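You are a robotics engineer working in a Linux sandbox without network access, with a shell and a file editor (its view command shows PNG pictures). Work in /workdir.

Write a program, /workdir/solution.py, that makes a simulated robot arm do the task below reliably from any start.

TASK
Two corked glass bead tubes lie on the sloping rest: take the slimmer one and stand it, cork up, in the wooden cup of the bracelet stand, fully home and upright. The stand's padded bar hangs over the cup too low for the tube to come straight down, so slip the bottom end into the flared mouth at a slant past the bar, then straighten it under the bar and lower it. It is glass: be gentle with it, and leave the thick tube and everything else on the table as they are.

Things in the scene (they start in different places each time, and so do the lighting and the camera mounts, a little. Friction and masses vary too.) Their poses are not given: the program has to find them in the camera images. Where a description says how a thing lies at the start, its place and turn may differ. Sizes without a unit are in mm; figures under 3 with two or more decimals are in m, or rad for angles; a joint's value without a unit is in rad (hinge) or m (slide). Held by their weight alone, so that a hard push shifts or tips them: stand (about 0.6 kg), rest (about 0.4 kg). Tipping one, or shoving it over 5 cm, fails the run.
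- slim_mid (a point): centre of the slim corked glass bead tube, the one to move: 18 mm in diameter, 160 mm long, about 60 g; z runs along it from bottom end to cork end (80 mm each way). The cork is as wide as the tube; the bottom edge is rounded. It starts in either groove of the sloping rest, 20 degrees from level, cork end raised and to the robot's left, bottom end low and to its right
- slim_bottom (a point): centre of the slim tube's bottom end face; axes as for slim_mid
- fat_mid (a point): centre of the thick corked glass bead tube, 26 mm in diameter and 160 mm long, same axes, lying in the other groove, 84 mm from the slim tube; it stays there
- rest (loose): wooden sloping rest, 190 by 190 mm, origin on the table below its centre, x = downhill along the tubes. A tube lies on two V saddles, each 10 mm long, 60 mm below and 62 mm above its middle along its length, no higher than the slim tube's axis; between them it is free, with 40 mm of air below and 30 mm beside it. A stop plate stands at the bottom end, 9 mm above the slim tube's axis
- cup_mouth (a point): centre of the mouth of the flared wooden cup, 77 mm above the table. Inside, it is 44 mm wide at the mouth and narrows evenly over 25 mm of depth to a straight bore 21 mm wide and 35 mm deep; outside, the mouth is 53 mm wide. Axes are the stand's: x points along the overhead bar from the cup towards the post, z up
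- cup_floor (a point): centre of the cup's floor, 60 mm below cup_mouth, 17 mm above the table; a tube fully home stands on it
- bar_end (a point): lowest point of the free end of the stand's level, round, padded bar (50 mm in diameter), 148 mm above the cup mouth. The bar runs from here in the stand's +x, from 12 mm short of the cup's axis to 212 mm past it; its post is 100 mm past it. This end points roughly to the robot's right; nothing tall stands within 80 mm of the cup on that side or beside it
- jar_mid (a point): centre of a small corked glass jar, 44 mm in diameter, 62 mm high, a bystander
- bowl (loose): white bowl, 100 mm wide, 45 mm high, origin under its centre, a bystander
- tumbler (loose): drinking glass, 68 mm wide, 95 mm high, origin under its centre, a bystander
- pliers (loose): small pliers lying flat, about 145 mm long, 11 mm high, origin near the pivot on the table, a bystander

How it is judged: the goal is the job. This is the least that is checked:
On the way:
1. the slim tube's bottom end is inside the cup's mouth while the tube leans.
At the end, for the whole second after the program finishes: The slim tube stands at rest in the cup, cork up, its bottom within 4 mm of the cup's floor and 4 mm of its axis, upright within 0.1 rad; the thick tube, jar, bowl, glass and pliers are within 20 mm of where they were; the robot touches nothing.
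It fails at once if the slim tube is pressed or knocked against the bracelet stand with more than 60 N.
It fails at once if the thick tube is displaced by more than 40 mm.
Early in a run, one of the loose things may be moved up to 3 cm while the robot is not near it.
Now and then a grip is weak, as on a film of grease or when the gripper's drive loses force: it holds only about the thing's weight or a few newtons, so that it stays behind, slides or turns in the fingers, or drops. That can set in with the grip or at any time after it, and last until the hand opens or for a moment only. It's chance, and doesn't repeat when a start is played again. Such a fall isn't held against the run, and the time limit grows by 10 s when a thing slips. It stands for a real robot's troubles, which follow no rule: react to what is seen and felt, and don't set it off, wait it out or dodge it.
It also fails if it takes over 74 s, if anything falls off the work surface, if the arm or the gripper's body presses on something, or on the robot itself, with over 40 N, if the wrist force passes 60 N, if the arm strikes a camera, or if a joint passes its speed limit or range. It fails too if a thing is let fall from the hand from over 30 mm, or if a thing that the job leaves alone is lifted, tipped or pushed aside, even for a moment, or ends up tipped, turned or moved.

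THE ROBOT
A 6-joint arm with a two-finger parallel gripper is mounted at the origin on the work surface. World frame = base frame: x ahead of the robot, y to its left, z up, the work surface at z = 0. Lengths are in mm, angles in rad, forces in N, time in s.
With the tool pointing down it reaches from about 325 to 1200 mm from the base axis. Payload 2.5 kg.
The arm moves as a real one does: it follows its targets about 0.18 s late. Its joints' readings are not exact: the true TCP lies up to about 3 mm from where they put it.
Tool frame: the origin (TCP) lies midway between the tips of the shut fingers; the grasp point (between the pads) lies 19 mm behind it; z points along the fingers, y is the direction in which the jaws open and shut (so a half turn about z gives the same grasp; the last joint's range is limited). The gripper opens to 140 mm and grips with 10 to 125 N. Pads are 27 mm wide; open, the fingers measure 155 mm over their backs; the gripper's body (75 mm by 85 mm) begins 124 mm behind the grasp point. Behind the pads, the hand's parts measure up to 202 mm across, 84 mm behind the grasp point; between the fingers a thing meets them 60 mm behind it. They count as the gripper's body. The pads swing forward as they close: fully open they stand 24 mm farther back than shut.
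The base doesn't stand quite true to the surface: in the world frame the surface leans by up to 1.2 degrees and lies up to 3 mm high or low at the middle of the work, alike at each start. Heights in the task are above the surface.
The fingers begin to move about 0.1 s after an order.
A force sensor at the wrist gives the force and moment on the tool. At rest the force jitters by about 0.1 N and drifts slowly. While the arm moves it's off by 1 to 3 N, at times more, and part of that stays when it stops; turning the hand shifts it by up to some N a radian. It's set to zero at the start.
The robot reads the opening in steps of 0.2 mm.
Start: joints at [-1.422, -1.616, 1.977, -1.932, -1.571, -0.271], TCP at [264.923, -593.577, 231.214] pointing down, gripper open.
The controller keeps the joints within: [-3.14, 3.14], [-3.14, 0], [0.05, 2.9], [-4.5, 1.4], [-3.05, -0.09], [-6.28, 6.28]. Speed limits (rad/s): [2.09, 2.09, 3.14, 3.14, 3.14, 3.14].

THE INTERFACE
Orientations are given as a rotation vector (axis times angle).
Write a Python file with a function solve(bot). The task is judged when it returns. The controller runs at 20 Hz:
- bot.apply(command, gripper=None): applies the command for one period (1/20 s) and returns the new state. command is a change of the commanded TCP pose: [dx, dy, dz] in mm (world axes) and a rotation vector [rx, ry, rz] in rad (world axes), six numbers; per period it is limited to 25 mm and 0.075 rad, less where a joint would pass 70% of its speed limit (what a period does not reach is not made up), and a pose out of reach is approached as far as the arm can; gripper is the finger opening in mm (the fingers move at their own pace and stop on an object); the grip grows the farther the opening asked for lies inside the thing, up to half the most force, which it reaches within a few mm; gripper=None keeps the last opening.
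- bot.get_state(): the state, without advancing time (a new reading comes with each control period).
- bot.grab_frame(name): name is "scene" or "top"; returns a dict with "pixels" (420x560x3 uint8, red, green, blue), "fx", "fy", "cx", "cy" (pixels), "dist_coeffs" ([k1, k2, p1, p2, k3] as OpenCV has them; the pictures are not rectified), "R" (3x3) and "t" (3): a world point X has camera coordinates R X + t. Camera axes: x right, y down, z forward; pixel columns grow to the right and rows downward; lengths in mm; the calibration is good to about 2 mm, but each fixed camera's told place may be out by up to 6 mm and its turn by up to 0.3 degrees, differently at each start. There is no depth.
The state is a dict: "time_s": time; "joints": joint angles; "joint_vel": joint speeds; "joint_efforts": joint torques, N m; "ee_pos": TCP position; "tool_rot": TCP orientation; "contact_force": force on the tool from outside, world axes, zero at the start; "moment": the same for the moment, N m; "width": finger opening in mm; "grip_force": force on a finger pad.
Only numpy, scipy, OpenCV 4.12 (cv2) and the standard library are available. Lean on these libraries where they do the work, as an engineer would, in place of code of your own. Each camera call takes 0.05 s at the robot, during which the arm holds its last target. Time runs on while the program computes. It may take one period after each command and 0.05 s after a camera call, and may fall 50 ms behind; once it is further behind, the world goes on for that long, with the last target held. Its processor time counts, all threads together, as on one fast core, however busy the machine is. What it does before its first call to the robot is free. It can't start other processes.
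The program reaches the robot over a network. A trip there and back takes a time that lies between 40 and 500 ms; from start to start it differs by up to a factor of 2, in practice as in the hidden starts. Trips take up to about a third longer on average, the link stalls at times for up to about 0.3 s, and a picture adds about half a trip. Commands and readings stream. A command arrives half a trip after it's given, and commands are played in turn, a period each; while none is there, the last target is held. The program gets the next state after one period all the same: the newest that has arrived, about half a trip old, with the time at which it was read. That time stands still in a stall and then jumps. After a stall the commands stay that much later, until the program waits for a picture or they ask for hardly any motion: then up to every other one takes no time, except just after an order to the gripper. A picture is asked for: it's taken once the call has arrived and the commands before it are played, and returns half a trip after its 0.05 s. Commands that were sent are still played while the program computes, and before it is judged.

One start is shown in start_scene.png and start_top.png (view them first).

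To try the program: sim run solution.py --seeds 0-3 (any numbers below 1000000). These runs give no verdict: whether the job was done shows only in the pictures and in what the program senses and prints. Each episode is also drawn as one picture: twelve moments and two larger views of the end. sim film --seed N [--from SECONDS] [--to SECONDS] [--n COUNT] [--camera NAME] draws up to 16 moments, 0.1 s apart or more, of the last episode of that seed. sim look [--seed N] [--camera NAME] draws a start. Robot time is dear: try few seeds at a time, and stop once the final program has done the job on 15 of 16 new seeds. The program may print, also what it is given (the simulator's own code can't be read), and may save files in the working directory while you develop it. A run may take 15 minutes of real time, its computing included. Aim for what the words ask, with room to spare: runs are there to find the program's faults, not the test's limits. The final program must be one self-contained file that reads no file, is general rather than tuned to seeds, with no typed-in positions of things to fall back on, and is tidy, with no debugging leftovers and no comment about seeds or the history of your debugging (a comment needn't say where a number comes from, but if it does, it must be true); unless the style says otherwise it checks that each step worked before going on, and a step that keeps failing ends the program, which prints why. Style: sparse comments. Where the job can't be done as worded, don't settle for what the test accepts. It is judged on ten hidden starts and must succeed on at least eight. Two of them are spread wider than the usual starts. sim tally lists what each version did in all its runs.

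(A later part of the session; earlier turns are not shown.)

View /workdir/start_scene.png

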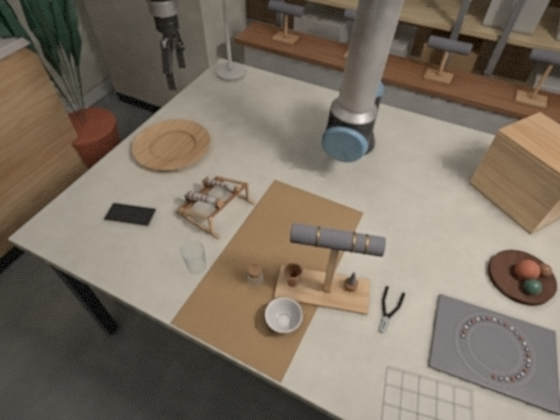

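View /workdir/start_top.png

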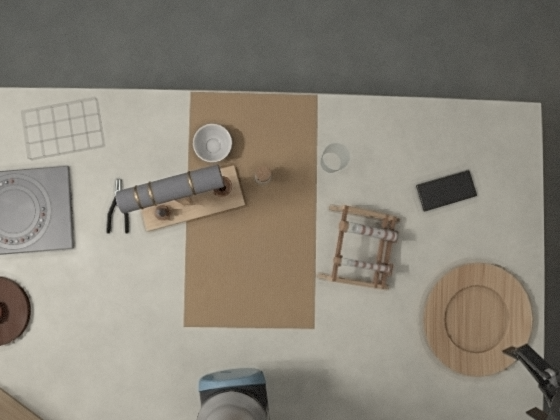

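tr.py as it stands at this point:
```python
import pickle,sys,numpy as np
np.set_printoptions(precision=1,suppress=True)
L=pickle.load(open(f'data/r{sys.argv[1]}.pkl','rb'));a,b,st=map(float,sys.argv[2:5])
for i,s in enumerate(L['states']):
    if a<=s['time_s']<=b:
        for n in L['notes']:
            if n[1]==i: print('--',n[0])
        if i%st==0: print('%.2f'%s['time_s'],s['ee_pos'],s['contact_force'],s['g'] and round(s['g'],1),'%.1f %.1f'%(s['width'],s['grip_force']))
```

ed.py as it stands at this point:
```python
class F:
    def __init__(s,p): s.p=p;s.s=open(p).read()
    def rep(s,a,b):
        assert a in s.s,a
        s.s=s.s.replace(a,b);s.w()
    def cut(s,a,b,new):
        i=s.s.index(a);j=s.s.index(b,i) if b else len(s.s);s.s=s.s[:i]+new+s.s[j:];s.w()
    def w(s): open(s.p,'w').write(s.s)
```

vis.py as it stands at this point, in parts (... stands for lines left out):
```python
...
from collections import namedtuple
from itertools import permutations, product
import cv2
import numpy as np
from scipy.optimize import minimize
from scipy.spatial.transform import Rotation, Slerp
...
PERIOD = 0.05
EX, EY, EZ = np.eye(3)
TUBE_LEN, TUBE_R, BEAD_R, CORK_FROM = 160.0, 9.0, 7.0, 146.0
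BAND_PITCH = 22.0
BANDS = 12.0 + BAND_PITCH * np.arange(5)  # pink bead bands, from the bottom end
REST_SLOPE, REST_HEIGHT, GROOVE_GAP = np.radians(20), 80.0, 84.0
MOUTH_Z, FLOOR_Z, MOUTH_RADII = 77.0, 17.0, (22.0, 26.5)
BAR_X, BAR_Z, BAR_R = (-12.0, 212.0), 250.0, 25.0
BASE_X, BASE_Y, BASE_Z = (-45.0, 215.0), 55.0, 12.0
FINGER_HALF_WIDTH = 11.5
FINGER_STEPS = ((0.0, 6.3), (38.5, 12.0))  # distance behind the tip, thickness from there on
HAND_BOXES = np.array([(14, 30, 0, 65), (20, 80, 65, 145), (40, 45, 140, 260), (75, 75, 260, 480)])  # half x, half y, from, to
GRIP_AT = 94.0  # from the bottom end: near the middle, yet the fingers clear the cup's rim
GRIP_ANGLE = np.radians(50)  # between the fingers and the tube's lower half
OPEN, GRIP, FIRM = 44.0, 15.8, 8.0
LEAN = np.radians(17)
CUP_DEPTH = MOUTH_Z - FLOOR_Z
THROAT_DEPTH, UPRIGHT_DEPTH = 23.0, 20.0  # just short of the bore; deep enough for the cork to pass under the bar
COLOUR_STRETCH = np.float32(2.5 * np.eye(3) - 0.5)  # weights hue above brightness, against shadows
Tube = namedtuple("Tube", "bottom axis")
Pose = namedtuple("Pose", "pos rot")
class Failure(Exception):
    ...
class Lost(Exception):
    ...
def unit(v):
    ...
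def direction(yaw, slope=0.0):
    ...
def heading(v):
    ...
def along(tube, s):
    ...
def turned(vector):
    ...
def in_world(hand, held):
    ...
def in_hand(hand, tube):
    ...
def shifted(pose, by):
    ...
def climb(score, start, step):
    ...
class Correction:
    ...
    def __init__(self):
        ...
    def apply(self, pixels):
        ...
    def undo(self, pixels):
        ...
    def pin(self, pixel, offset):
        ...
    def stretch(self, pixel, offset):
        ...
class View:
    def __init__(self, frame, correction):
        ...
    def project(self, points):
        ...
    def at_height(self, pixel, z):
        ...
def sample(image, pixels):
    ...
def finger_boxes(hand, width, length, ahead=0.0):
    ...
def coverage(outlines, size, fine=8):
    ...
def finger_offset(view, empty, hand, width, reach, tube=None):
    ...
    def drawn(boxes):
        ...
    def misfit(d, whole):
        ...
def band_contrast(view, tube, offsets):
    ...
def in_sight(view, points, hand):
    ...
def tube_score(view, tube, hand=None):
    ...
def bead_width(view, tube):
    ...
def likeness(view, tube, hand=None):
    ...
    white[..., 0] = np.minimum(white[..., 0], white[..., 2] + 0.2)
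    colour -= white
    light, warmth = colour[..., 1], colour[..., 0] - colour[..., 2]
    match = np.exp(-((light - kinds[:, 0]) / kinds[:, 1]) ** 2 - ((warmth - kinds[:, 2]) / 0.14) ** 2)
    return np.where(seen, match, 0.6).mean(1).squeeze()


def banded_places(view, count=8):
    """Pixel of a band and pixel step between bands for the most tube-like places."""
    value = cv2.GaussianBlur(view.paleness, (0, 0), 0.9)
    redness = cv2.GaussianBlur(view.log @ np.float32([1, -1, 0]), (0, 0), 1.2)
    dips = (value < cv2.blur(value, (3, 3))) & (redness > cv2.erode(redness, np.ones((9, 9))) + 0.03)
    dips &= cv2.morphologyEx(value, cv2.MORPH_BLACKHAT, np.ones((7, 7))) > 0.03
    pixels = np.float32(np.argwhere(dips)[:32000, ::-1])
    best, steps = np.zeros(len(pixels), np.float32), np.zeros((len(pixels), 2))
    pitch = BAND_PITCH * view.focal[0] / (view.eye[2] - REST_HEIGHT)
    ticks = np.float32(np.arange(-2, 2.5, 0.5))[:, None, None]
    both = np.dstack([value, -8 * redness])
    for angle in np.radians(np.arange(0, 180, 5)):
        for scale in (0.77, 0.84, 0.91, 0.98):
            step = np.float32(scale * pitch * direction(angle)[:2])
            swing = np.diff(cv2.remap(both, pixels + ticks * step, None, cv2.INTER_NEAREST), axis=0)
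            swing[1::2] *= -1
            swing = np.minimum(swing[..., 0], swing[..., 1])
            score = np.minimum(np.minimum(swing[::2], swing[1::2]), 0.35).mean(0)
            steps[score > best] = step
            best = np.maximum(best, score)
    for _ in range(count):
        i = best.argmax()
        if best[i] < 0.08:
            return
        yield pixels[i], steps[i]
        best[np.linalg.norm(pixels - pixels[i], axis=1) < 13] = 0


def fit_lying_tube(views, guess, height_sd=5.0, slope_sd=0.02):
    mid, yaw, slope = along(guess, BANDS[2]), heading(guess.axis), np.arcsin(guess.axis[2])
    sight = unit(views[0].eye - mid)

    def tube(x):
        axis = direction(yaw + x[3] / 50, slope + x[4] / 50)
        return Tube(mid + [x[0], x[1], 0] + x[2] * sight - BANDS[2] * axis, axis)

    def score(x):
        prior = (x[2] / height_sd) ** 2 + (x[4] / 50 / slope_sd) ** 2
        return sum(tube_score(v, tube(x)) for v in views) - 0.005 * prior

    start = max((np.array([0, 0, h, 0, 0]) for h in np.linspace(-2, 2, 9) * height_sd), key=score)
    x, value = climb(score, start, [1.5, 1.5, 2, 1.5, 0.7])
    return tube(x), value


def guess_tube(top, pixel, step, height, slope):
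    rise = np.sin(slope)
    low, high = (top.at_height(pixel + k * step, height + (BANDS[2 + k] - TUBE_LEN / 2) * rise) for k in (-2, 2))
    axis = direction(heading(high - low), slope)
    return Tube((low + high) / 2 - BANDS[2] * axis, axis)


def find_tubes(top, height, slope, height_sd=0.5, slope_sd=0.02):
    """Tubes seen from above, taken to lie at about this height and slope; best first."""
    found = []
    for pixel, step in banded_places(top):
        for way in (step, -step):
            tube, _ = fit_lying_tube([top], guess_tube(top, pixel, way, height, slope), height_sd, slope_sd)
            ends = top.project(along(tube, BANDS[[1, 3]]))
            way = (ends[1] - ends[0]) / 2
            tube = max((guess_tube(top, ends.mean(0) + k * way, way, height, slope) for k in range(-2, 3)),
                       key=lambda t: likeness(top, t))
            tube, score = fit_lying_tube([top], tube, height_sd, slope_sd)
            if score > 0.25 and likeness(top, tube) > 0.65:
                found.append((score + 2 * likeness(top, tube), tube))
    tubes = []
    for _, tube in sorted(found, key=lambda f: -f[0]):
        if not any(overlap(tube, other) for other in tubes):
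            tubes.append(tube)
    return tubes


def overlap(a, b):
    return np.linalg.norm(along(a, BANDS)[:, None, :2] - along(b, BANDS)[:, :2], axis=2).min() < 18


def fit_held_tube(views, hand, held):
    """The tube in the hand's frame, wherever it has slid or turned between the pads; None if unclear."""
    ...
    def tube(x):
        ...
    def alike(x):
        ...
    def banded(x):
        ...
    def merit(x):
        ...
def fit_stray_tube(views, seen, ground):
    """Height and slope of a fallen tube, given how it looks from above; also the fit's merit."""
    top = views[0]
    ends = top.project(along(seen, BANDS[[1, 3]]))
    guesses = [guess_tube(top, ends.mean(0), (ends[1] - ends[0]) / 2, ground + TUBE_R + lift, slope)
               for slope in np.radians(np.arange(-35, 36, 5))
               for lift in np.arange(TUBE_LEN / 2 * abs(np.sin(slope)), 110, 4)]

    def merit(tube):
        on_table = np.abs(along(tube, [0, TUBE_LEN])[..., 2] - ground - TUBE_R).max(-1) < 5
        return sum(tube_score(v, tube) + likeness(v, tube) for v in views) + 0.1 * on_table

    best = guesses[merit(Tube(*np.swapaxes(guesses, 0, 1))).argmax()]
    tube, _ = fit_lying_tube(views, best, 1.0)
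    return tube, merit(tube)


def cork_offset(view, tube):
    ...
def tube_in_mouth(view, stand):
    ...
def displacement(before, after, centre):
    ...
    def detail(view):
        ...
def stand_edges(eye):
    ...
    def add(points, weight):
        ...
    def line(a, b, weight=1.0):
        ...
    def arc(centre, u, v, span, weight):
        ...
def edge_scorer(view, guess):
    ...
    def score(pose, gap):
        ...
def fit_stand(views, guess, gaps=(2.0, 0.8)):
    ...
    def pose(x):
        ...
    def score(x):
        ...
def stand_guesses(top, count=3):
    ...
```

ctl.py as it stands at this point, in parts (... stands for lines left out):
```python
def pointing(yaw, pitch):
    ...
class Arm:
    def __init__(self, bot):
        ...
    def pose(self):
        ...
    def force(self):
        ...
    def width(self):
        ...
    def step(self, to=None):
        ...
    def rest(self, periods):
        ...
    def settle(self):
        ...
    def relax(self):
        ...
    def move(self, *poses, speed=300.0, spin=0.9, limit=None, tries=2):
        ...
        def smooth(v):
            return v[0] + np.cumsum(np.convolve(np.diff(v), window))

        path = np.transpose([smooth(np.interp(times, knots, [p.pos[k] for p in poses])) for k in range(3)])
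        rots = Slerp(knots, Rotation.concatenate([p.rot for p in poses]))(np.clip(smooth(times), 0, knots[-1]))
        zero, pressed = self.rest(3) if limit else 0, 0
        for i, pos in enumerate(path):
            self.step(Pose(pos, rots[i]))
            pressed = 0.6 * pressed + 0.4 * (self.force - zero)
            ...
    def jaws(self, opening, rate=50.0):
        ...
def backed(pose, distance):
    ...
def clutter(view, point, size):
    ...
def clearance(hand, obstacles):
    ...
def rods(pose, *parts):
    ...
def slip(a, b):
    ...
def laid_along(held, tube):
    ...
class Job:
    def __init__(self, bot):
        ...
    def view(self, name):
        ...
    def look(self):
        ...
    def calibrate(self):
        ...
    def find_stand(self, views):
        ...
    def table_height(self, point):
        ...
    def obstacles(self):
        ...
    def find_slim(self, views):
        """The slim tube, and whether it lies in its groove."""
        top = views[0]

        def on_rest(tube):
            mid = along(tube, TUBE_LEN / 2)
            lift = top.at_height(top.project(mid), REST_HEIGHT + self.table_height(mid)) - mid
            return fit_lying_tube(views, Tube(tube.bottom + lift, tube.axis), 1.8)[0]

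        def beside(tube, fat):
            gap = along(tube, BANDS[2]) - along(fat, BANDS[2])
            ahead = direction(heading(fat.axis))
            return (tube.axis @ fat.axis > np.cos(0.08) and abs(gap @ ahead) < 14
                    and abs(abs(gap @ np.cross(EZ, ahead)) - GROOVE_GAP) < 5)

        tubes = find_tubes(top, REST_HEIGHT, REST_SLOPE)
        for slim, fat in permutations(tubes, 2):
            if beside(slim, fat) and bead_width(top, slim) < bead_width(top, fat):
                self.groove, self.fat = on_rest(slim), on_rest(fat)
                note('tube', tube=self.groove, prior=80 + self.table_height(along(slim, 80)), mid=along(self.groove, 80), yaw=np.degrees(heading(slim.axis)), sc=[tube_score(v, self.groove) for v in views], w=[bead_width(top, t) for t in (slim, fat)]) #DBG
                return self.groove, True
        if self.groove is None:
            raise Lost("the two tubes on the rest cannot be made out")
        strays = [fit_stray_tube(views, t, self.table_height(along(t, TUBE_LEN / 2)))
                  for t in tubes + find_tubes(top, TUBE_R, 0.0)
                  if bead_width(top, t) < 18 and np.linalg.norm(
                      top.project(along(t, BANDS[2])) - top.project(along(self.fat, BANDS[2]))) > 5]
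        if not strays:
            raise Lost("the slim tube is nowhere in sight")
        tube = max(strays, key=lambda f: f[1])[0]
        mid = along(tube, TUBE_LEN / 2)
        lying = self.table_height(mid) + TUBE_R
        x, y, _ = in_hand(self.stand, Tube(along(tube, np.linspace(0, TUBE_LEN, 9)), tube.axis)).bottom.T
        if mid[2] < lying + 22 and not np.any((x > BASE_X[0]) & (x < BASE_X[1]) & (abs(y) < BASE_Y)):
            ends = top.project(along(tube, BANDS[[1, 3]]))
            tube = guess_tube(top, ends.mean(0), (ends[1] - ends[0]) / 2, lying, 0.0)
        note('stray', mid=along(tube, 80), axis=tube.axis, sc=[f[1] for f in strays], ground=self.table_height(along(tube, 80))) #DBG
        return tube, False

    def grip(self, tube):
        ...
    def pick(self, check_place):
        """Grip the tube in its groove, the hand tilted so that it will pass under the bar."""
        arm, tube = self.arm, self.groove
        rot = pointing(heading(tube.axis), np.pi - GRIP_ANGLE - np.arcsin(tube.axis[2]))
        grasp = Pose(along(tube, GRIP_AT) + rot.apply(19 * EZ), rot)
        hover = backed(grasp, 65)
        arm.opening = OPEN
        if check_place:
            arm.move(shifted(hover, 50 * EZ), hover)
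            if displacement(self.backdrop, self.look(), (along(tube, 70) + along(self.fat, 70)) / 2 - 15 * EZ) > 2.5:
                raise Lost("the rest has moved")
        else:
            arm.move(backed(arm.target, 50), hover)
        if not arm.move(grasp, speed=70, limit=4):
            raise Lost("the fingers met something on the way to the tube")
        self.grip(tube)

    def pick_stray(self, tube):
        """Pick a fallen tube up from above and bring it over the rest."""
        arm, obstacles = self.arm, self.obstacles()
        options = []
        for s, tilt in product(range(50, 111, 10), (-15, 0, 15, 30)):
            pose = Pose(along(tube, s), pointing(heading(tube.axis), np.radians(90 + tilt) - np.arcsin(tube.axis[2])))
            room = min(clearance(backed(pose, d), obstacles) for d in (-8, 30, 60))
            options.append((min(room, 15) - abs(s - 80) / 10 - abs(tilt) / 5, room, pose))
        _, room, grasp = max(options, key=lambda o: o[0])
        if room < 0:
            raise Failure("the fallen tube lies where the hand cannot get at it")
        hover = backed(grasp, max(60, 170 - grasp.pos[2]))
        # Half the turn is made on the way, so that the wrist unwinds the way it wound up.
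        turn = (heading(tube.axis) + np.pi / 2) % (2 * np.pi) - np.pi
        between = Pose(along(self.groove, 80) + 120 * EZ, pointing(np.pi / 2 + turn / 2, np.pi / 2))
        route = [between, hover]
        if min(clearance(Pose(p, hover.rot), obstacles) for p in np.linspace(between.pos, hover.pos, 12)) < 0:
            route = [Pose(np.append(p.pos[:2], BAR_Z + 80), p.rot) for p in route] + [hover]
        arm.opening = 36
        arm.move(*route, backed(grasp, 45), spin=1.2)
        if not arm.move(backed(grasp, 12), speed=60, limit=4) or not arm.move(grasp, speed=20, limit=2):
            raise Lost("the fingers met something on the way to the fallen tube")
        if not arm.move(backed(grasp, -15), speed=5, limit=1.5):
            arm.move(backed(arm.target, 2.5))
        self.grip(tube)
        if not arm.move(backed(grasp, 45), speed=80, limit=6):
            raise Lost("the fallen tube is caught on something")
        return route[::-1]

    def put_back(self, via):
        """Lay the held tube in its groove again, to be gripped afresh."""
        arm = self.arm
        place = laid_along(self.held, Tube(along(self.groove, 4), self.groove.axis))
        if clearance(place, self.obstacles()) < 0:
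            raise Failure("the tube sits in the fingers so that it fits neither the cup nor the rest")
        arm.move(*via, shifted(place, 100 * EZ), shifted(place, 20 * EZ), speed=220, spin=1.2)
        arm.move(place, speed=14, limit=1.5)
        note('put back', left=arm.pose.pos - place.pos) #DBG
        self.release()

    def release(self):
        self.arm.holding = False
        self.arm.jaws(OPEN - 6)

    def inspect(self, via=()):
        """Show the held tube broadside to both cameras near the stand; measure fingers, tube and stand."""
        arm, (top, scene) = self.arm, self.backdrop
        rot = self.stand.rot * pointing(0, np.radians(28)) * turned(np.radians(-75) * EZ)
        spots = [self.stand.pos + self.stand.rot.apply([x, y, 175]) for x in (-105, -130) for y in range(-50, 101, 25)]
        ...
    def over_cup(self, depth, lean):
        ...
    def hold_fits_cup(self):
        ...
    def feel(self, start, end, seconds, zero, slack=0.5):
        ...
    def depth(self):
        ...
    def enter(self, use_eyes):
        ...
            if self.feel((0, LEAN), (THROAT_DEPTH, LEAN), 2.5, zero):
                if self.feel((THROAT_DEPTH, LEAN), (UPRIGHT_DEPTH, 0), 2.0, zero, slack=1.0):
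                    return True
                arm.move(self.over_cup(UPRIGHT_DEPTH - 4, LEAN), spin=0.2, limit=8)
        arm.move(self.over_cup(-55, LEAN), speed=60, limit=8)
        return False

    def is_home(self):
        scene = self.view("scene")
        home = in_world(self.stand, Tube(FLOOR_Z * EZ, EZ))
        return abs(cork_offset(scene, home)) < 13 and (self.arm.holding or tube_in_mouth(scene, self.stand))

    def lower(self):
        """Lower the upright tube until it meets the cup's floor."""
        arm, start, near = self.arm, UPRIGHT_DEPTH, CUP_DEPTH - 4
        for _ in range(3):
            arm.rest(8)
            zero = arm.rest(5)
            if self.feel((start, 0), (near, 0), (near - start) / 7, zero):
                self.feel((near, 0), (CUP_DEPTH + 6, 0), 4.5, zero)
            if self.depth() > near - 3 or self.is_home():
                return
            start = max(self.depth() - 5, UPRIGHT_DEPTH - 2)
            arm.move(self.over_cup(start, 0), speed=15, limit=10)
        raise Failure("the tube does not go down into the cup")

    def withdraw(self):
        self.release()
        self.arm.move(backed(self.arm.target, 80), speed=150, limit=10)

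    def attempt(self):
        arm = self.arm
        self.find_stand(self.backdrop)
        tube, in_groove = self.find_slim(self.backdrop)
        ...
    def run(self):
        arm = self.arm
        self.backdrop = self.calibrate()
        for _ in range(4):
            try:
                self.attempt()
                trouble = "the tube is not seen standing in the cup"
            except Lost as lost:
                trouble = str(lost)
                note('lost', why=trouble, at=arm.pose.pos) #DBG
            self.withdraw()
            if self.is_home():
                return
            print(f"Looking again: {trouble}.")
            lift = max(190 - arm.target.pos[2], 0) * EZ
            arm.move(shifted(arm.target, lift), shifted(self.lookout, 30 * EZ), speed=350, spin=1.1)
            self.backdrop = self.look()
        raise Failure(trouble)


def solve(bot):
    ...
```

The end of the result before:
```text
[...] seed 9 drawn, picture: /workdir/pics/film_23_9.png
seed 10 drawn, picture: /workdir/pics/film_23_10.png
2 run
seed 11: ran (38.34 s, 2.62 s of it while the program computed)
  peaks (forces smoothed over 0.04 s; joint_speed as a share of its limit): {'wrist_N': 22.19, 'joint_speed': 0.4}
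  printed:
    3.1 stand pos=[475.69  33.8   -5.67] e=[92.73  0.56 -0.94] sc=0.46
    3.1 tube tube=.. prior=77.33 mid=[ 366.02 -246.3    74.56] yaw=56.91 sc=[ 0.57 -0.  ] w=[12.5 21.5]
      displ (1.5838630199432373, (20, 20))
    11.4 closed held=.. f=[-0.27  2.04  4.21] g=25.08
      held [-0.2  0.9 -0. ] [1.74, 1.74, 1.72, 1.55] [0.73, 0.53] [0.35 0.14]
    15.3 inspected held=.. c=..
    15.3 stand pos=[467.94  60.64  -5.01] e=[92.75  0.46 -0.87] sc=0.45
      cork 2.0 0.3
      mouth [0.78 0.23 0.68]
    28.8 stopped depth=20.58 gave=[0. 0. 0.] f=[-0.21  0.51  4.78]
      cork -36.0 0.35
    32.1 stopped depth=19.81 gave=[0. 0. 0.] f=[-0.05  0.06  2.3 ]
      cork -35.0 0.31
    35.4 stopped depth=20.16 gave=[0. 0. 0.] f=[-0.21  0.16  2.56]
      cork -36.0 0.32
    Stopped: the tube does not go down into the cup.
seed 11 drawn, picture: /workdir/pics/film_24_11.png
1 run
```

```bash
cd /workdir; export OMP_NUM_THREADS=1; python3 tr.py 10 28 34 2 | cut -c1-70; python3 tr.py 11 24 29 4; python3 chk.py 8 9 11;  python3 tr.py 8 11.4 13.5 3
```

View /workdir/pics/film_23_10.png

View /workdir/a.png

```text
28.06 [578.5   7.9  10. ] [ 0.  -0.4  0.1] 36 36.0 0.0
28.16 [578.4   7.9   9.9] [-0.2 -0.5  0.3] 36 36.0 0.0
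28.26 [578.4   7.9   9.7] [ 0.1 -0.4  0.2] 36 36.0 0.0
28.36 [578.3   8.    9.4] [-0.  -0.5  0.1] 36 36.0 0.0
28.46 [578.2   8.    9. ] [ 0.1 -0.2  0.3] 36 36.0 0.0
28.53 [578.1   8.    8.7] [ 0.  -0.1  0.4] 36 36.0 0.0
28.65 [578.    8.1   8.1] [-0.  -0.2 -0.1] 36 36.0 0.0
28.76 [577.9   8.2   7.6] [-0.2 -0.4  0. ] 36 36.0 0.0
28.85 [577.8   8.2   7.1] [-0.  -0.5 -0. ] 36 36.0 0.0
28.96 [577.6   8.3   6.6] [-0.1 -0.3  0.1] 36 36.0 0.0
29.03 [577.5   8.3   6.3] [-0.  -0.4 -0.2] 36 36.0 0.0
29.15 [577.4   8.4   5.7] [-0.  -0.4  0. ] 36 36.0 0.0
29.15 [577.4   8.4   5.7] [-0.  -0.4  0. ] 36 36.0 0.0
29.35 [577.2   8.5   4.8] [-0.1 -0.4 -0. ] 36 36.0 0.0
29.45 [577.1   8.5   4.5] [-0.1 -0.4  0. ] 36 36.0 0.0
29.56 [577.    8.5   4.1] [-0.  -0.3  0.1] 36 36.0 0.0
29.66 [576.9   8.6   3.6] [-0.3 -0.4  0.1] 36 36.0 0.0
29.74 [576.8   8.6   3.2] [-0.1 -0.6 -0. ] 36 36.0 0.0
29.84 [576.7   8.7   2.8] [-0.3 -0.5  0.1] 36 36.0 0.0
29.94 [576.6   8.7   2.3] [-0.3 -0.4  3.4] 36 36.0 1.6
30.06 [576.7   8.7   2. ] [-2.9 -0.2 12.6] 36 36.0 6.2
30.16 [576.8   8.7   1.8] [-5.8  0.4 21.9] 36 36.0 11.0
30.26 [576.8   8.7   1.7] [-9.   0.7 31.9] 36 36.0 16.0
30.34 [576.8   8.7   1.8] [-7.9  0.5 25. ] 36 36.0 12.6
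30.46 [576.7   8.7   2.1] [-3.5 -0.2  9.2] 36 36.0 4.5
30.56 [576.8   8.7   2.2] [-2.1 -0.4  5.8] 36 36.0 2.8
30.66 [576.7   8.7   2.3] [-1.9 -0.4  4.9] 36 36.0 2.4
30.76 [576.7   8.7   2.3] [-1.6 -0.3  4.8] 36 36.0 2.3
30.85 [576.7   8.7   2.3] [-1.8 -0.5  4.7] 36 36.0 2.2
30.95 [576.7   8.7   2.3] [-1.4 -0.4  3.1] 36 36.0 1.5
31.06 [576.8   8.7   2.6] [-0.3 -0.3  0.3] 36 36.0 0.1
31.16 [576.9   8.6   3.2] [-0.1 -0.2  0. ] 36 36.0 0.0
31.26 [577.1   8.5   3.8] [-0.1 -0.5  0. ] 36 36.0 0.0
31.36 [577.3   8.5   4.3] [ 0.  -0.1 -0.1] 36 36.0 0.0
31.45 [577.3   8.5   4.5] [-0.2 -0.3 -0.1] 34.3 36.0 0.0
31.56 [577.3   8.5   4.5] [-0.3 -0.3 -0.2] 31.0 36.0 0.0
31.66 [577.3   8.5   4.6] [-0.3 -0.3 -0.1] 27.6 35.3 0.0
31.74 [577.3   8.5   4.6] [-0.2 -0.3  0. ] 24.2 32.8 0.0
31.86 [577.3   8.5   4.6] [-0.2 -0.3 -0.1] 20.9 28.6 0.0
31.94 [577.3   8.5   4.6] [-0.2 -0.2 -0.1] 17.5 26.0 0.0
32.06 [577.3   8.5   4.6] [-0.2 -0.3 -0.2] 15.8 21.9 0.0
32.13 [577.3   8.5   4.6] [ 0.1  0.2 -0.1] 15.8 20.2 0.3
32.26 [577.3   8.4   4.6] [-1.2 -0.2  3.1] 15.8 16.6 18.1
32.35 [577.3   8.4   4.6] [-0.9 -0.2  2.4] 15.8 16.5 18.7
32.46 [577.4   8.4   4.6] [-0.2 -0.4  1.3] 15.8 16.5 18.7
-- closed
32.56 [577.4   8.4   4.6] [-0.3 -0.4  1.6] 15.8 16.5 18.7
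32.66 [577.4   8.4   4.6] [-0.4 -0.3  1.5] 15.8 16.5 18.7
32.68 [577.4   8.4   4.6] [-0.4 -0.4  1.4] 15.8 16.5 18.7
32.86 [577.4   8.4   4.6] [-0.4 -0.5  1.5] 15.8 16.5 18.7
32.96 [577.4   8.4   4.6] [-0.2 -0.4  0.6] 15.8 16.5 18.7
33.05 [577.3   8.4   4.8] [-0.3 -0.3 -0.9] 15.8 16.5 18.6
33.16 [577.6   8.3   6.3] [-0.8 -0.4 -0.8] 15.8 16.5 18.5
33.26 [578.3   8.    9.5] [-0.5 -0.3 -0.8] 15.8 16.5 18.1
33.36 [579.6   7.4  14.7] [-1.3  0.3 -0.2] 15.8 16.5 17.2
33.45 [581.2   6.8  20.7] [ 0.4 -0.4 -0.4] 15.8 16.5 15.8
33.54 [582.8   6.1  27.3] [-0.3 -0.5  0.1] 15.8 15.9 0.0
33.65 [584.8   5.2  35.2] [ 0.  -0.4  0.6] 15.8 15.9 0.0
-- lost
33.76 [586.6   4.4  42.6] [ 0.1 -0.4  0.4] 20.8 15.9 0.0
33.85 [587.8   3.9  47.5] [ 0.1 -0.8  0.1] 25.7 15.9 0.0
33.96 [588.7   3.5  51. ] [-0.1 -0.8  0.4] 30.6 18.0 0.0
24.15 [466.3  48.4 139.8] [-0.1 -0.5 -1.4] 15.8 16.8 24.8
24.37 [466.3  48.4 137.8] [-0.4 -0.2 -1.5] 15.8 16.8 24.8
24.57 [466.3  48.4 135.9] [-0.3 -0.7 -1.4] 15.8 16.8 24.8
-- felt
24.77 [466.4  48.4 134.1] [-0.5 -0.7 -1.1] 15.8 16.8 24.8
24.94 [466.4  48.4 132.5] [-0.2 -0.7 -1.8] 19 16.8 24.8
25.18 [466.3  49.7 131.6] [ 0.1 -1.2 -1.7] 19 16.8 24.9
25.37 [466.2  51.9 132. ] [-0.8 -0.8 -1. ] 19 18.9 0.0
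25.57 [466.1  54.5 132.6] [-0.2 -0.6 -0.3] 15.8 18.9 0.0
25.78 [466.  57. 133.] [-1.4 -0.4 -0.2] 15.8 17.1 4.6
25.95 [465.8  59.1 133.3] [ 0.  -0.2 -1.2] 15.8 16.3 12.3
26.18 [465.7  61.8 133.6] [ 0.  -0.7 -1. ] 15.8 16.3 12.4
26.38 [465.6  64.2 133.8] [-0.2 -2.5 -2.3] 15.8 16.3 12.5
26.57 [465.5  66.7 133.9] [-0.2 -1.9 -1.8] 15.8 16.3 12.8
26.77 [465.4  68.8 134.1] [ 0.2 -1.3 -1.1] 15.8 16.3 13.0
26.97 [465.4  69.6 134.1] [-0.1 -1.9 -0.7] 15.8 16.3 13.1
27.17 [465.5  70.  134.1] [-0.2 -2.3  0.3] 15.8 16.3 13.3
-- felt
27.37 [465.5  70.9 134.1] [-0.1 -2.5  1. ] 15.8 16.3 13.4
27.57 [465.6  71.  134.1] [-0.3 -2.3  1.3] 15.8 16.3 13.5
27.77 [465.6  70.9 134.1] [-0.2 -2.   1.8] 15.8 16.3 13.5
27.97 [465.6  70.9 134.1] [-0.1 -2.1  1.8] 15.8 16.3 13.5
28.18 [465.7  70.9 134. ] [-0.1 -1.7  4.6] 15.8 16.3 13.6
28.38 [466.   70.9 133.2] [-0.8 -1.8 13.7] 15.8 16.3 13.8
28.57 [466.3  70.9 132.6] [-1.3 -1.5 18. ] 15.8 16.3 13.7
28.77 [465.9  70.8 133.4] [-0.3 -1.8 -1. ] 15.8 16.3 13.0
8 tube vs model [-2.88 -2.   -1.25] stand moved [-0.32  0.12] peak side/up 0.9 0.5 held [72.54  0.   36.59] 50.6
9 tube vs model [ 0.62  1.38 -1.  ] stand moved [-0.02  0.14] peak side/up 0.7 0.6 held [71.2   0.   37.77] 50.4
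11 tube vs model [0.5  0.38 1.88] stand moved [6.08 3.4 ] peak side/up 1.6 1.6 held [71.39 -0.   42.45] 49.9
11.54 [ 681.5 -162.    65.8] [-0.4  1.1  2. ] 15.8 16.8 25.3
-- closed
11.68 [ 681.5 -162.    65.8] [-0.5  1.1  2.1] 15.8 16.8 25.3
11.84 [ 681.5 -162.    65.8] [-0.4  1.   2.1] 15.8 16.8 25.3
11.97 [ 681.5 -162.    65.8] [-0.4  0.9  1.9] 24 16.8 25.3
12.12 [ 681.4 -162.    66.5] [-0.4  1.3 -0.6] 24 16.8 25.1
12.28 [ 681.1 -161.9   75.1] [-0.3  1.1 -0.2] 24 22.9 0.0
12.44 [ 681.3 -162.    97.6] [0.  0.5 0. ] 15.8 24.0 0.0
12.59 [ 681.1 -161.6  126.4] [0.3 0.5 0.4] 15.8 24.0 0.0
12.74 [ 677.3 -158.6  150.2] [1.  1.4 0.3] 15.8 24.0 0.0
12.89 [ 667.  -151.2  161.7] [1.  0.4 0.1] 15.8 15.9 0.0
-- lost
13.04 [ 652.5 -140.8  164.7] [-0.1 -0.2 -0.9] 18.3 15.9 0.0
13.19 [ 637.  -129.3  165.2] [-0.5 -0.  -0.3] 25.7 15.9 0.0
13.34 [ 621.5 -117.7  165.3] [-0.7  0.8 -0.4] 33.1 15.9 0.0
13.48 [ 612.6 -110.8  165.6] [-1.2 -0.6 -0.1] 38.0 20.6 0.0
```

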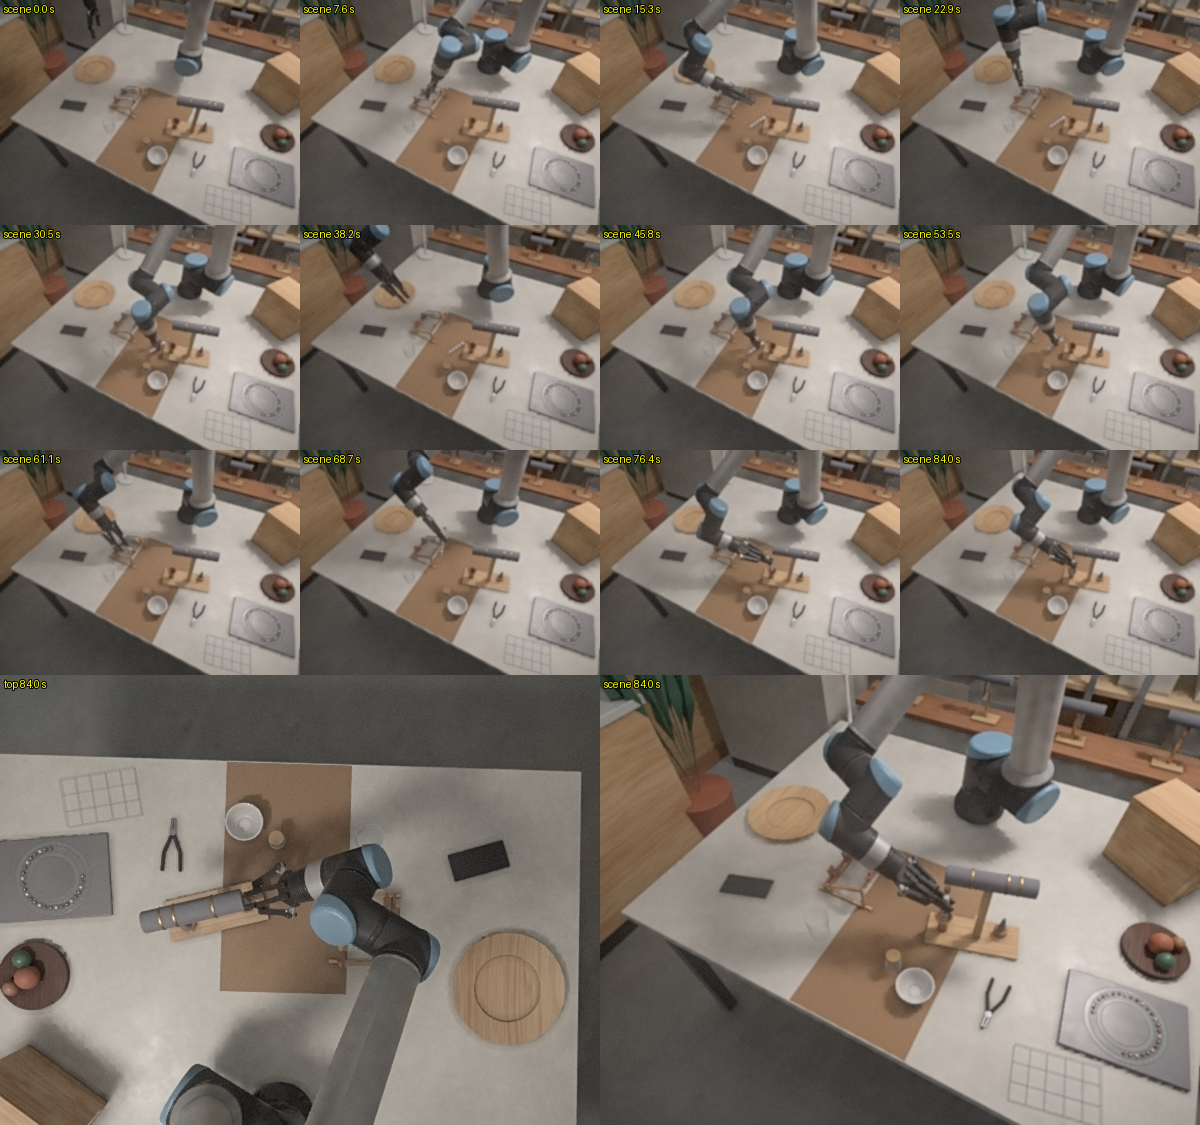

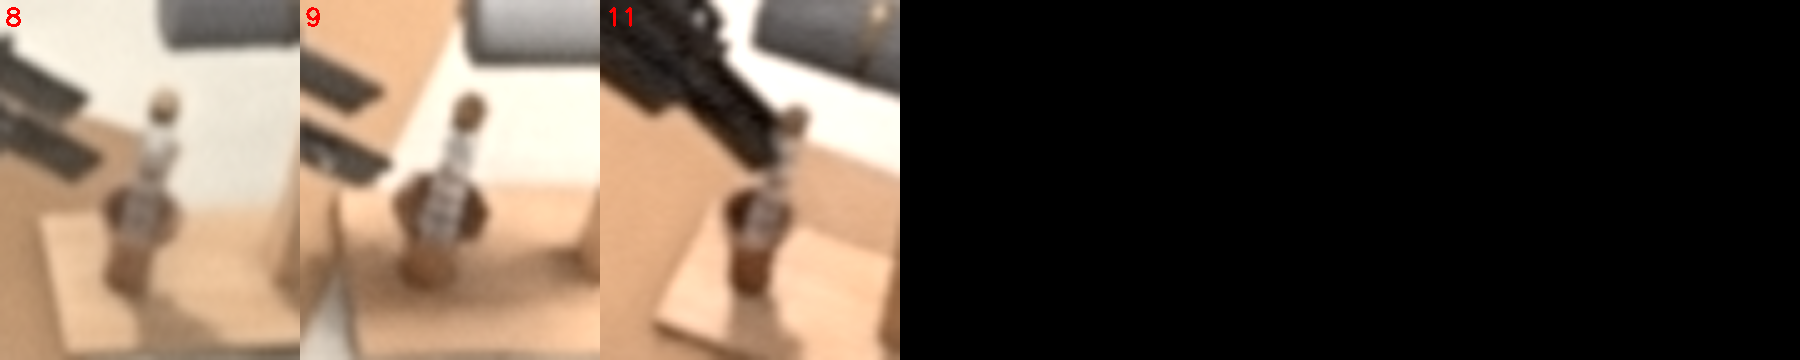

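```bash
cd /workdir; export OMP_NUM_THREADS=1; cat > t6.py <<'E'
from vis import *
import pickle,glob
np.set_printoptions(precision=1,suppress=True);ims=[]
for sd in (8,9,11,1,6):
    L=pickle.load(open(f'data/r{sd}.pkl','rb'))
    for j in [0]+[n[2]-2 for n in L['notes'] if n[0] in('tube','stray')]:
        v=View(L['frames'][j][1],Correction());print(sd,j)
        for tb in find_tubes(v,80,REST_SLOPE):print('  ',along(tb,80),np.degrees(heading(tb.axis)).round(1),tube_score(v,tb).round(2),likeness(v,tb).round(2),bead_width(v,tb))
        if sd==8: ims.append(np.clip(cv2.resize(cv2.getRectSubPix(v.rgb,(100,100),tuple(v.project(np.array([640,-160,80.])))),(600,600),interpolation=cv2.INTER_CUBIC)*1.25,0,255).astype('uint8'))
cv2.imwrite('a.png',np.hstack(ims)[...,::-1])
E
python3 t6.py
```

View /workdir/a.png

```text
8 0
   [ 679.9 -170.7   80. ] 74.4 0.55 0.84 14.0
8 2
   [ 679.7 -170.6   80.1] 74.4 0.61 0.95 13.5
   [ 598.1 -151.6   79.9] 74.6 0.59 0.88 23.5
8 7
   [ 678.4 -170.5   79.9] 74.1 0.6 0.93 13.5
9 0
   [ 530.6 -257.8   80.1] 93.1 0.61 0.86 13.5
9 2
   [ 447.6 -265.4   80. ] 92.5 0.64 0.86 20.5
   [ 530.5 -257.8   80.1] 93.0 0.59 0.84 13.5
9 7
   [603.5  88.3  79.3] 153.0 0.64 0.88 13.5
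   [ 444.5 -266.1   80.1] 93.0 0.61 0.85 20.5
11 0
   [ 361.3 -245.2   80.1] 56.9 0.57 0.92 12.5
   [ 429.9 -295.2   80.1] 56.1 0.61 0.88 21.0
11 2
   [ 429.6 -295.1   79.9] 57.1 0.65 0.93 21.5
   [ 361.5 -245.3   80. ] 56.8 0.58 0.91 12.5
1 0
   [ 558.6 -343.7   80. ] 84.7 0.59 0.9 20.0
   [ 475.1 -331.4   80.1] 85.5 0.53 0.87 12.5
1 2
   [ 558.8 -343.8   80. ] 85.6 0.58 0.85 20.0
   [ 475.  -331.3   80.1] 85.7 0.52 0.86 12.5
6 0
   [ 575.3 -162.6   80. ] 86.4 0.51 0.93 13.5
   [ 492.2 -159.1   79.8] 86.2 0.5 0.89 22.0
6 2
   [ 575.4 -162.6   80. ] 86.2 0.52 0.92 13.5
   [ 491.7 -159.1   79.8] 84.8 0.52 0.89 22.0
```

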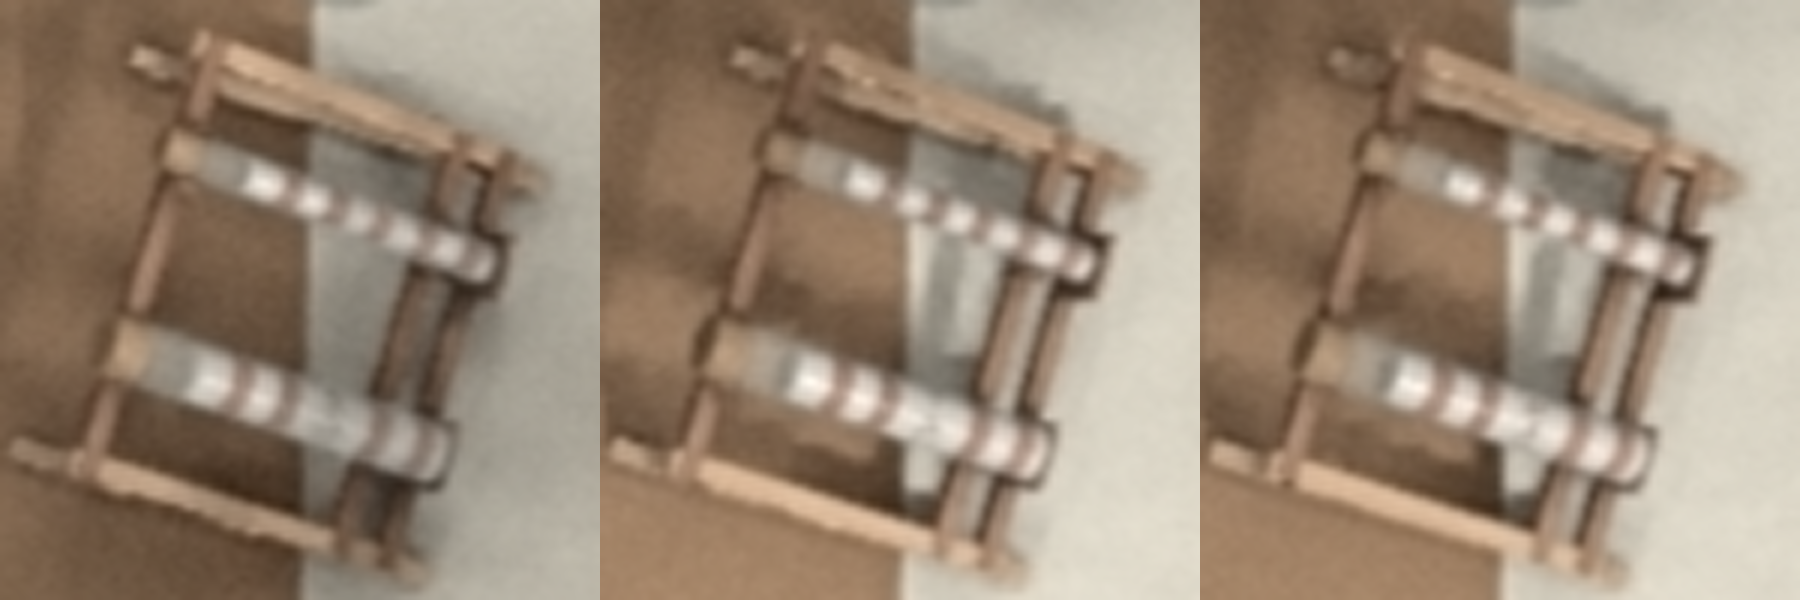

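```bash
cd /workdir; export OMP_NUM_THREADS=1; python3 - <<'E'
from ed import F
f=F('vis.py')
f.rep("np.arange(-2, 2.5, 0.5)","np.arange(-1.5, 4, 0.5)")
f.rep("np.arange(0, 180, 5)","np.arange(0, 360, 5)")
f.rep("swing[1::2] *= -1","swing[::2] *= -1")
f.rep("score = np.minimum(np.minimum(swing[::2], swing[1::2]), 0.35).mean(0)","score = np.clip(np.minimum(swing[::2], swing[1::2]), -0.1, 0.35).mean(0)")
f.rep("yield pixels[i], steps[i]","yield pixels[i] + steps[i], steps[i]")
f.rep("Pixel of a band and","Pixel of the middle band and")
f.cut("def find_tubes","def overlap",'''def relaid(top, tube, height, slope, bands=0):
    """The tube that looks the same from above but lies at this height and slope, moved on by some bands."""
    low, high = top.project(along(tube, BANDS[[1, 3]]))
    step = (high - low) / 2
    return guess_tube(top, low + (1 + bands) * step, step, height, slope)


def find_tubes(top, height, slope):
    """Tubes seen from above, taken to lie at about this height and slope; best first."""
    def fitted(guess):
        tube = fit_lying_tube([top], guess, 0.5)
        tube = max((relaid(top, tube, height, slope, k) for k in range(-2, 3)), key=merit)
        return fit_lying_tube([top], tube, 0.5)

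    def merit(tube):
        return tube_score(top, tube) + 2 * likeness(top, tube)

    found = [fitted(guess_tube(top, pixel, way, height, slope))
             for pixel, step in banded_places(top) for way in (step, -step)]
    if found:
        best = max(found, key=merit)
        gap = GROOVE_GAP * unit(np.cross(EZ, best.axis))
        found += [fitted(Tube(best.bottom + side * gap, best.axis)) for side in (-1, 1)]
    tubes = []
    for tube in sorted(found, key=merit, reverse=True):
        if tube_score(top, tube) > 0.25 and likeness(top, tube) > 0.65 and not any(overlap(tube, t) for t in tubes):
            tubes.append(tube)
    return tubes


''')
f.rep("def banded_places(view, count=8)","def banded_places(view, count=6)")
f.rep("    x, value = climb(score, start, [1.5, 1.5, 2, 1.5, 0.7])\n    return tube(x), value","    return tube(climb(score, start, [1.5, 1.5, 2, 1.5, 0.7])[0])")
f.rep("height_sd=5.0, slope_sd=0.02","height_sd, slope_sd=0.02")
f.rep("tube, _ = fit_lying_tube(views, best","tube = fit_lying_tube(views, best")
f.rep('''    top = views[0]
    ends = top.project(along(seen, BANDS[[1, 3]]))
    guesses = [guess_tube(top, ends.mean(0), (ends[1] - ends[0]) / 2, ground''','''    guesses = [relaid(views[0], seen, ground''')
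c=F('ctl.py')
c.cut("            mid = along(tube, TUBE_LEN / 2)\n            lift","        def beside",'''            height = REST_HEIGHT + self.table_height(along(tube, TUBE_LEN / 2))
            return fit_lying_tube(views, relaid(top, tube, height, REST_SLOPE), 1.5)

''')
c.rep('''        strays = [fit''','''        for tube in map(on_rest, tubes):
            if slip(tube, self.groove) < 9:
                self.groove = tube
                return tube, True
        strays = [fit''')
c.rep('''            ends = top.project(along(tube, BANDS[[1, 3]]))
            tube = guess_tube(top, ends.mean(0), (ends[1] - ends[0]) / 2, lying, 0.0)
''','''            tube = relaid(top, tube, lying, 0.0)
''')
c.rep('''            arm.move(backed(arm.target, 50), hover)
''','''            arm.move(shifted(arm.target, 25 * EZ), shifted(grasp, 30 * EZ), speed=120, limit=8)
''')
c.cut("        arm.move(*route, backed(grasp, 45)","        self.grip(tube)\n        if not",'''        arm.move(*route, backed(grasp, 30), spin=1.2)
        down, corner = -grasp.rot.apply(EZ)[2], 13.5 * abs(grasp.rot.apply(EX)[2])
        reach = min(14, (grasp.pos[2] - corner - self.table_height(grasp.pos) - 0.5) / down)
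        if not arm.move(backed(grasp, 5 - reach), speed=25, limit=2.5):
            raise Lost("the fingers met something on the way to the fallen tube")
        if not arm.move(backed(grasp, -reach), speed=3, limit=1.5):
            arm.step(backed(arm.target, 1.5))
''')
c.rep("backed(grasp, 45), speed=80, limit=6","backed(grasp, 30), speed=100, limit=6")
c.rep("shifted(place, 20 * EZ), speed=220, spin=1.2)\n        arm.move(place, speed=14","shifted(place, 15 * EZ), speed=220, spin=1.2)\n        arm.move(shifted(place, EZ), speed=12")
c.cut("    def is_home","    def withdraw",'''    def is_home(self):
        views = self.look()
        stand, _ = fit_stand(views, self.stand)
        home = in_world(stand, Tube(FLOOR_Z * EZ, EZ))
        return tube_in_mouth(views[1], stand) and abs(cork_offset(views[1], home)) < 13

    def lower(self):
        """Lower the upright tube until it meets the floor, which comes early if it has slid in the fingers."""
        arm, start, near, stops = self.arm, UPRIGHT_DEPTH, CUP_DEPTH - 5, [np.inf]
        for _ in range(4):
            arm.rest(8)
            zero = arm.rest(5)
            if self.feel((start, 0), (near, 0), (near - start) / 7, zero):
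                self.feel((near, 0), (CUP_DEPTH + 6, 0), 5.0, zero)
            stops.append(self.depth())
            if stops[-1] > near - 2 or abs(stops[-1] - stops[-2]) < 1.5:
                return
            start = max(stops[-1] - 5, UPRIGHT_DEPTH - 2)
            arm.move(self.over_cup(start, 0), speed=15, limit=10)
        raise Failure("the tube does not go down into the cup")

''')
c.rep('''            self.withdraw()
            if self.is_home():
                return
''','''            arm.holding = False
            if self.held is not None and np.linalg.norm((arm.pose.pos - self.stand.pos)[:2]) < 80:
                self.withdraw()
                if self.is_home():
                    return
            elif arm.state["grip_force"] > 0.3:
                self.release()
''')
c.rep("pressed = 0.6 * pressed + 0.4 * (self.force - zero)","pressed = 0.6 * pressed + 0.4 * (self.force - zero)")
E
python3 t6.py | cut -c1-60
```

```text
8 0
   [ 679.9 -170.7   80. ] 74.5 0.55 0.84 14.0
   [ 598.4 -151.7   79.9] 73.9 0.54 0.81 23.0
8 2
   [ 679.8 -170.7   79.9] 74.4 0.61 0.95 13.5
   [ 598.1 -151.6   79.9] 74.4 0.59 0.88 23.5
8 7
   [ 678.3 -170.5   80. ] 74.1 0.6 0.93 13.5
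   [ 597.2 -151.6   80. ] 74.7 0.6 0.88 23.0
9 0
   [ 447.7 -265.2   80. ] 92.5 0.62 0.86 20.5
   [ 530.7 -257.8   80.1] 92.8 0.6 0.86 13.5
9 2
   [ 447.2 -265.3   79.9] 92.8 0.64 0.86 21.0
   [ 530.7 -257.8   80. ] 92.9 0.59 0.84 13.0
9 7
   [603.6  88.3  79.4] 153.0 0.64 0.88 13.5
   [ 444.4 -266.1   80. ] 92.8 0.61 0.85 20.5
11 0
   [ 361.2 -245.2   80. ] 57.0 0.57 0.92 12.5
   [ 429.8 -295.2   80. ] 56.1 0.61 0.88 21.0
11 2
   [ 429.8 -295.2   80. ] 56.8 0.65 0.93 21.5
   [ 361.5 -245.2   80.1] 56.9 0.58 0.91 12.5
1 0
   [ 558.5 -343.6   80. ] 85.2 0.59 0.9 19.5
   [ 475.  -331.4   80.2] 85.5 0.53 0.87 13.0
1 2
   [ 558.9 -343.8   80.1] 85.3 0.58 0.86 19.5
   [ 475.1 -331.3   80.1] 85.5 0.52 0.87 12.5
6 0
   [ 575.4 -162.6   79.8] 86.3 0.51 0.93 13.5
   [ 496.7 -159.1   79.6] 99.5 0.47 0.66 17.0
6 2
   [ 575.4 -162.6   80. ] 86.3 0.52 0.92 13.5
   [ 491.6 -159.    79.8] 84.8 0.52 0.89 22.0
```

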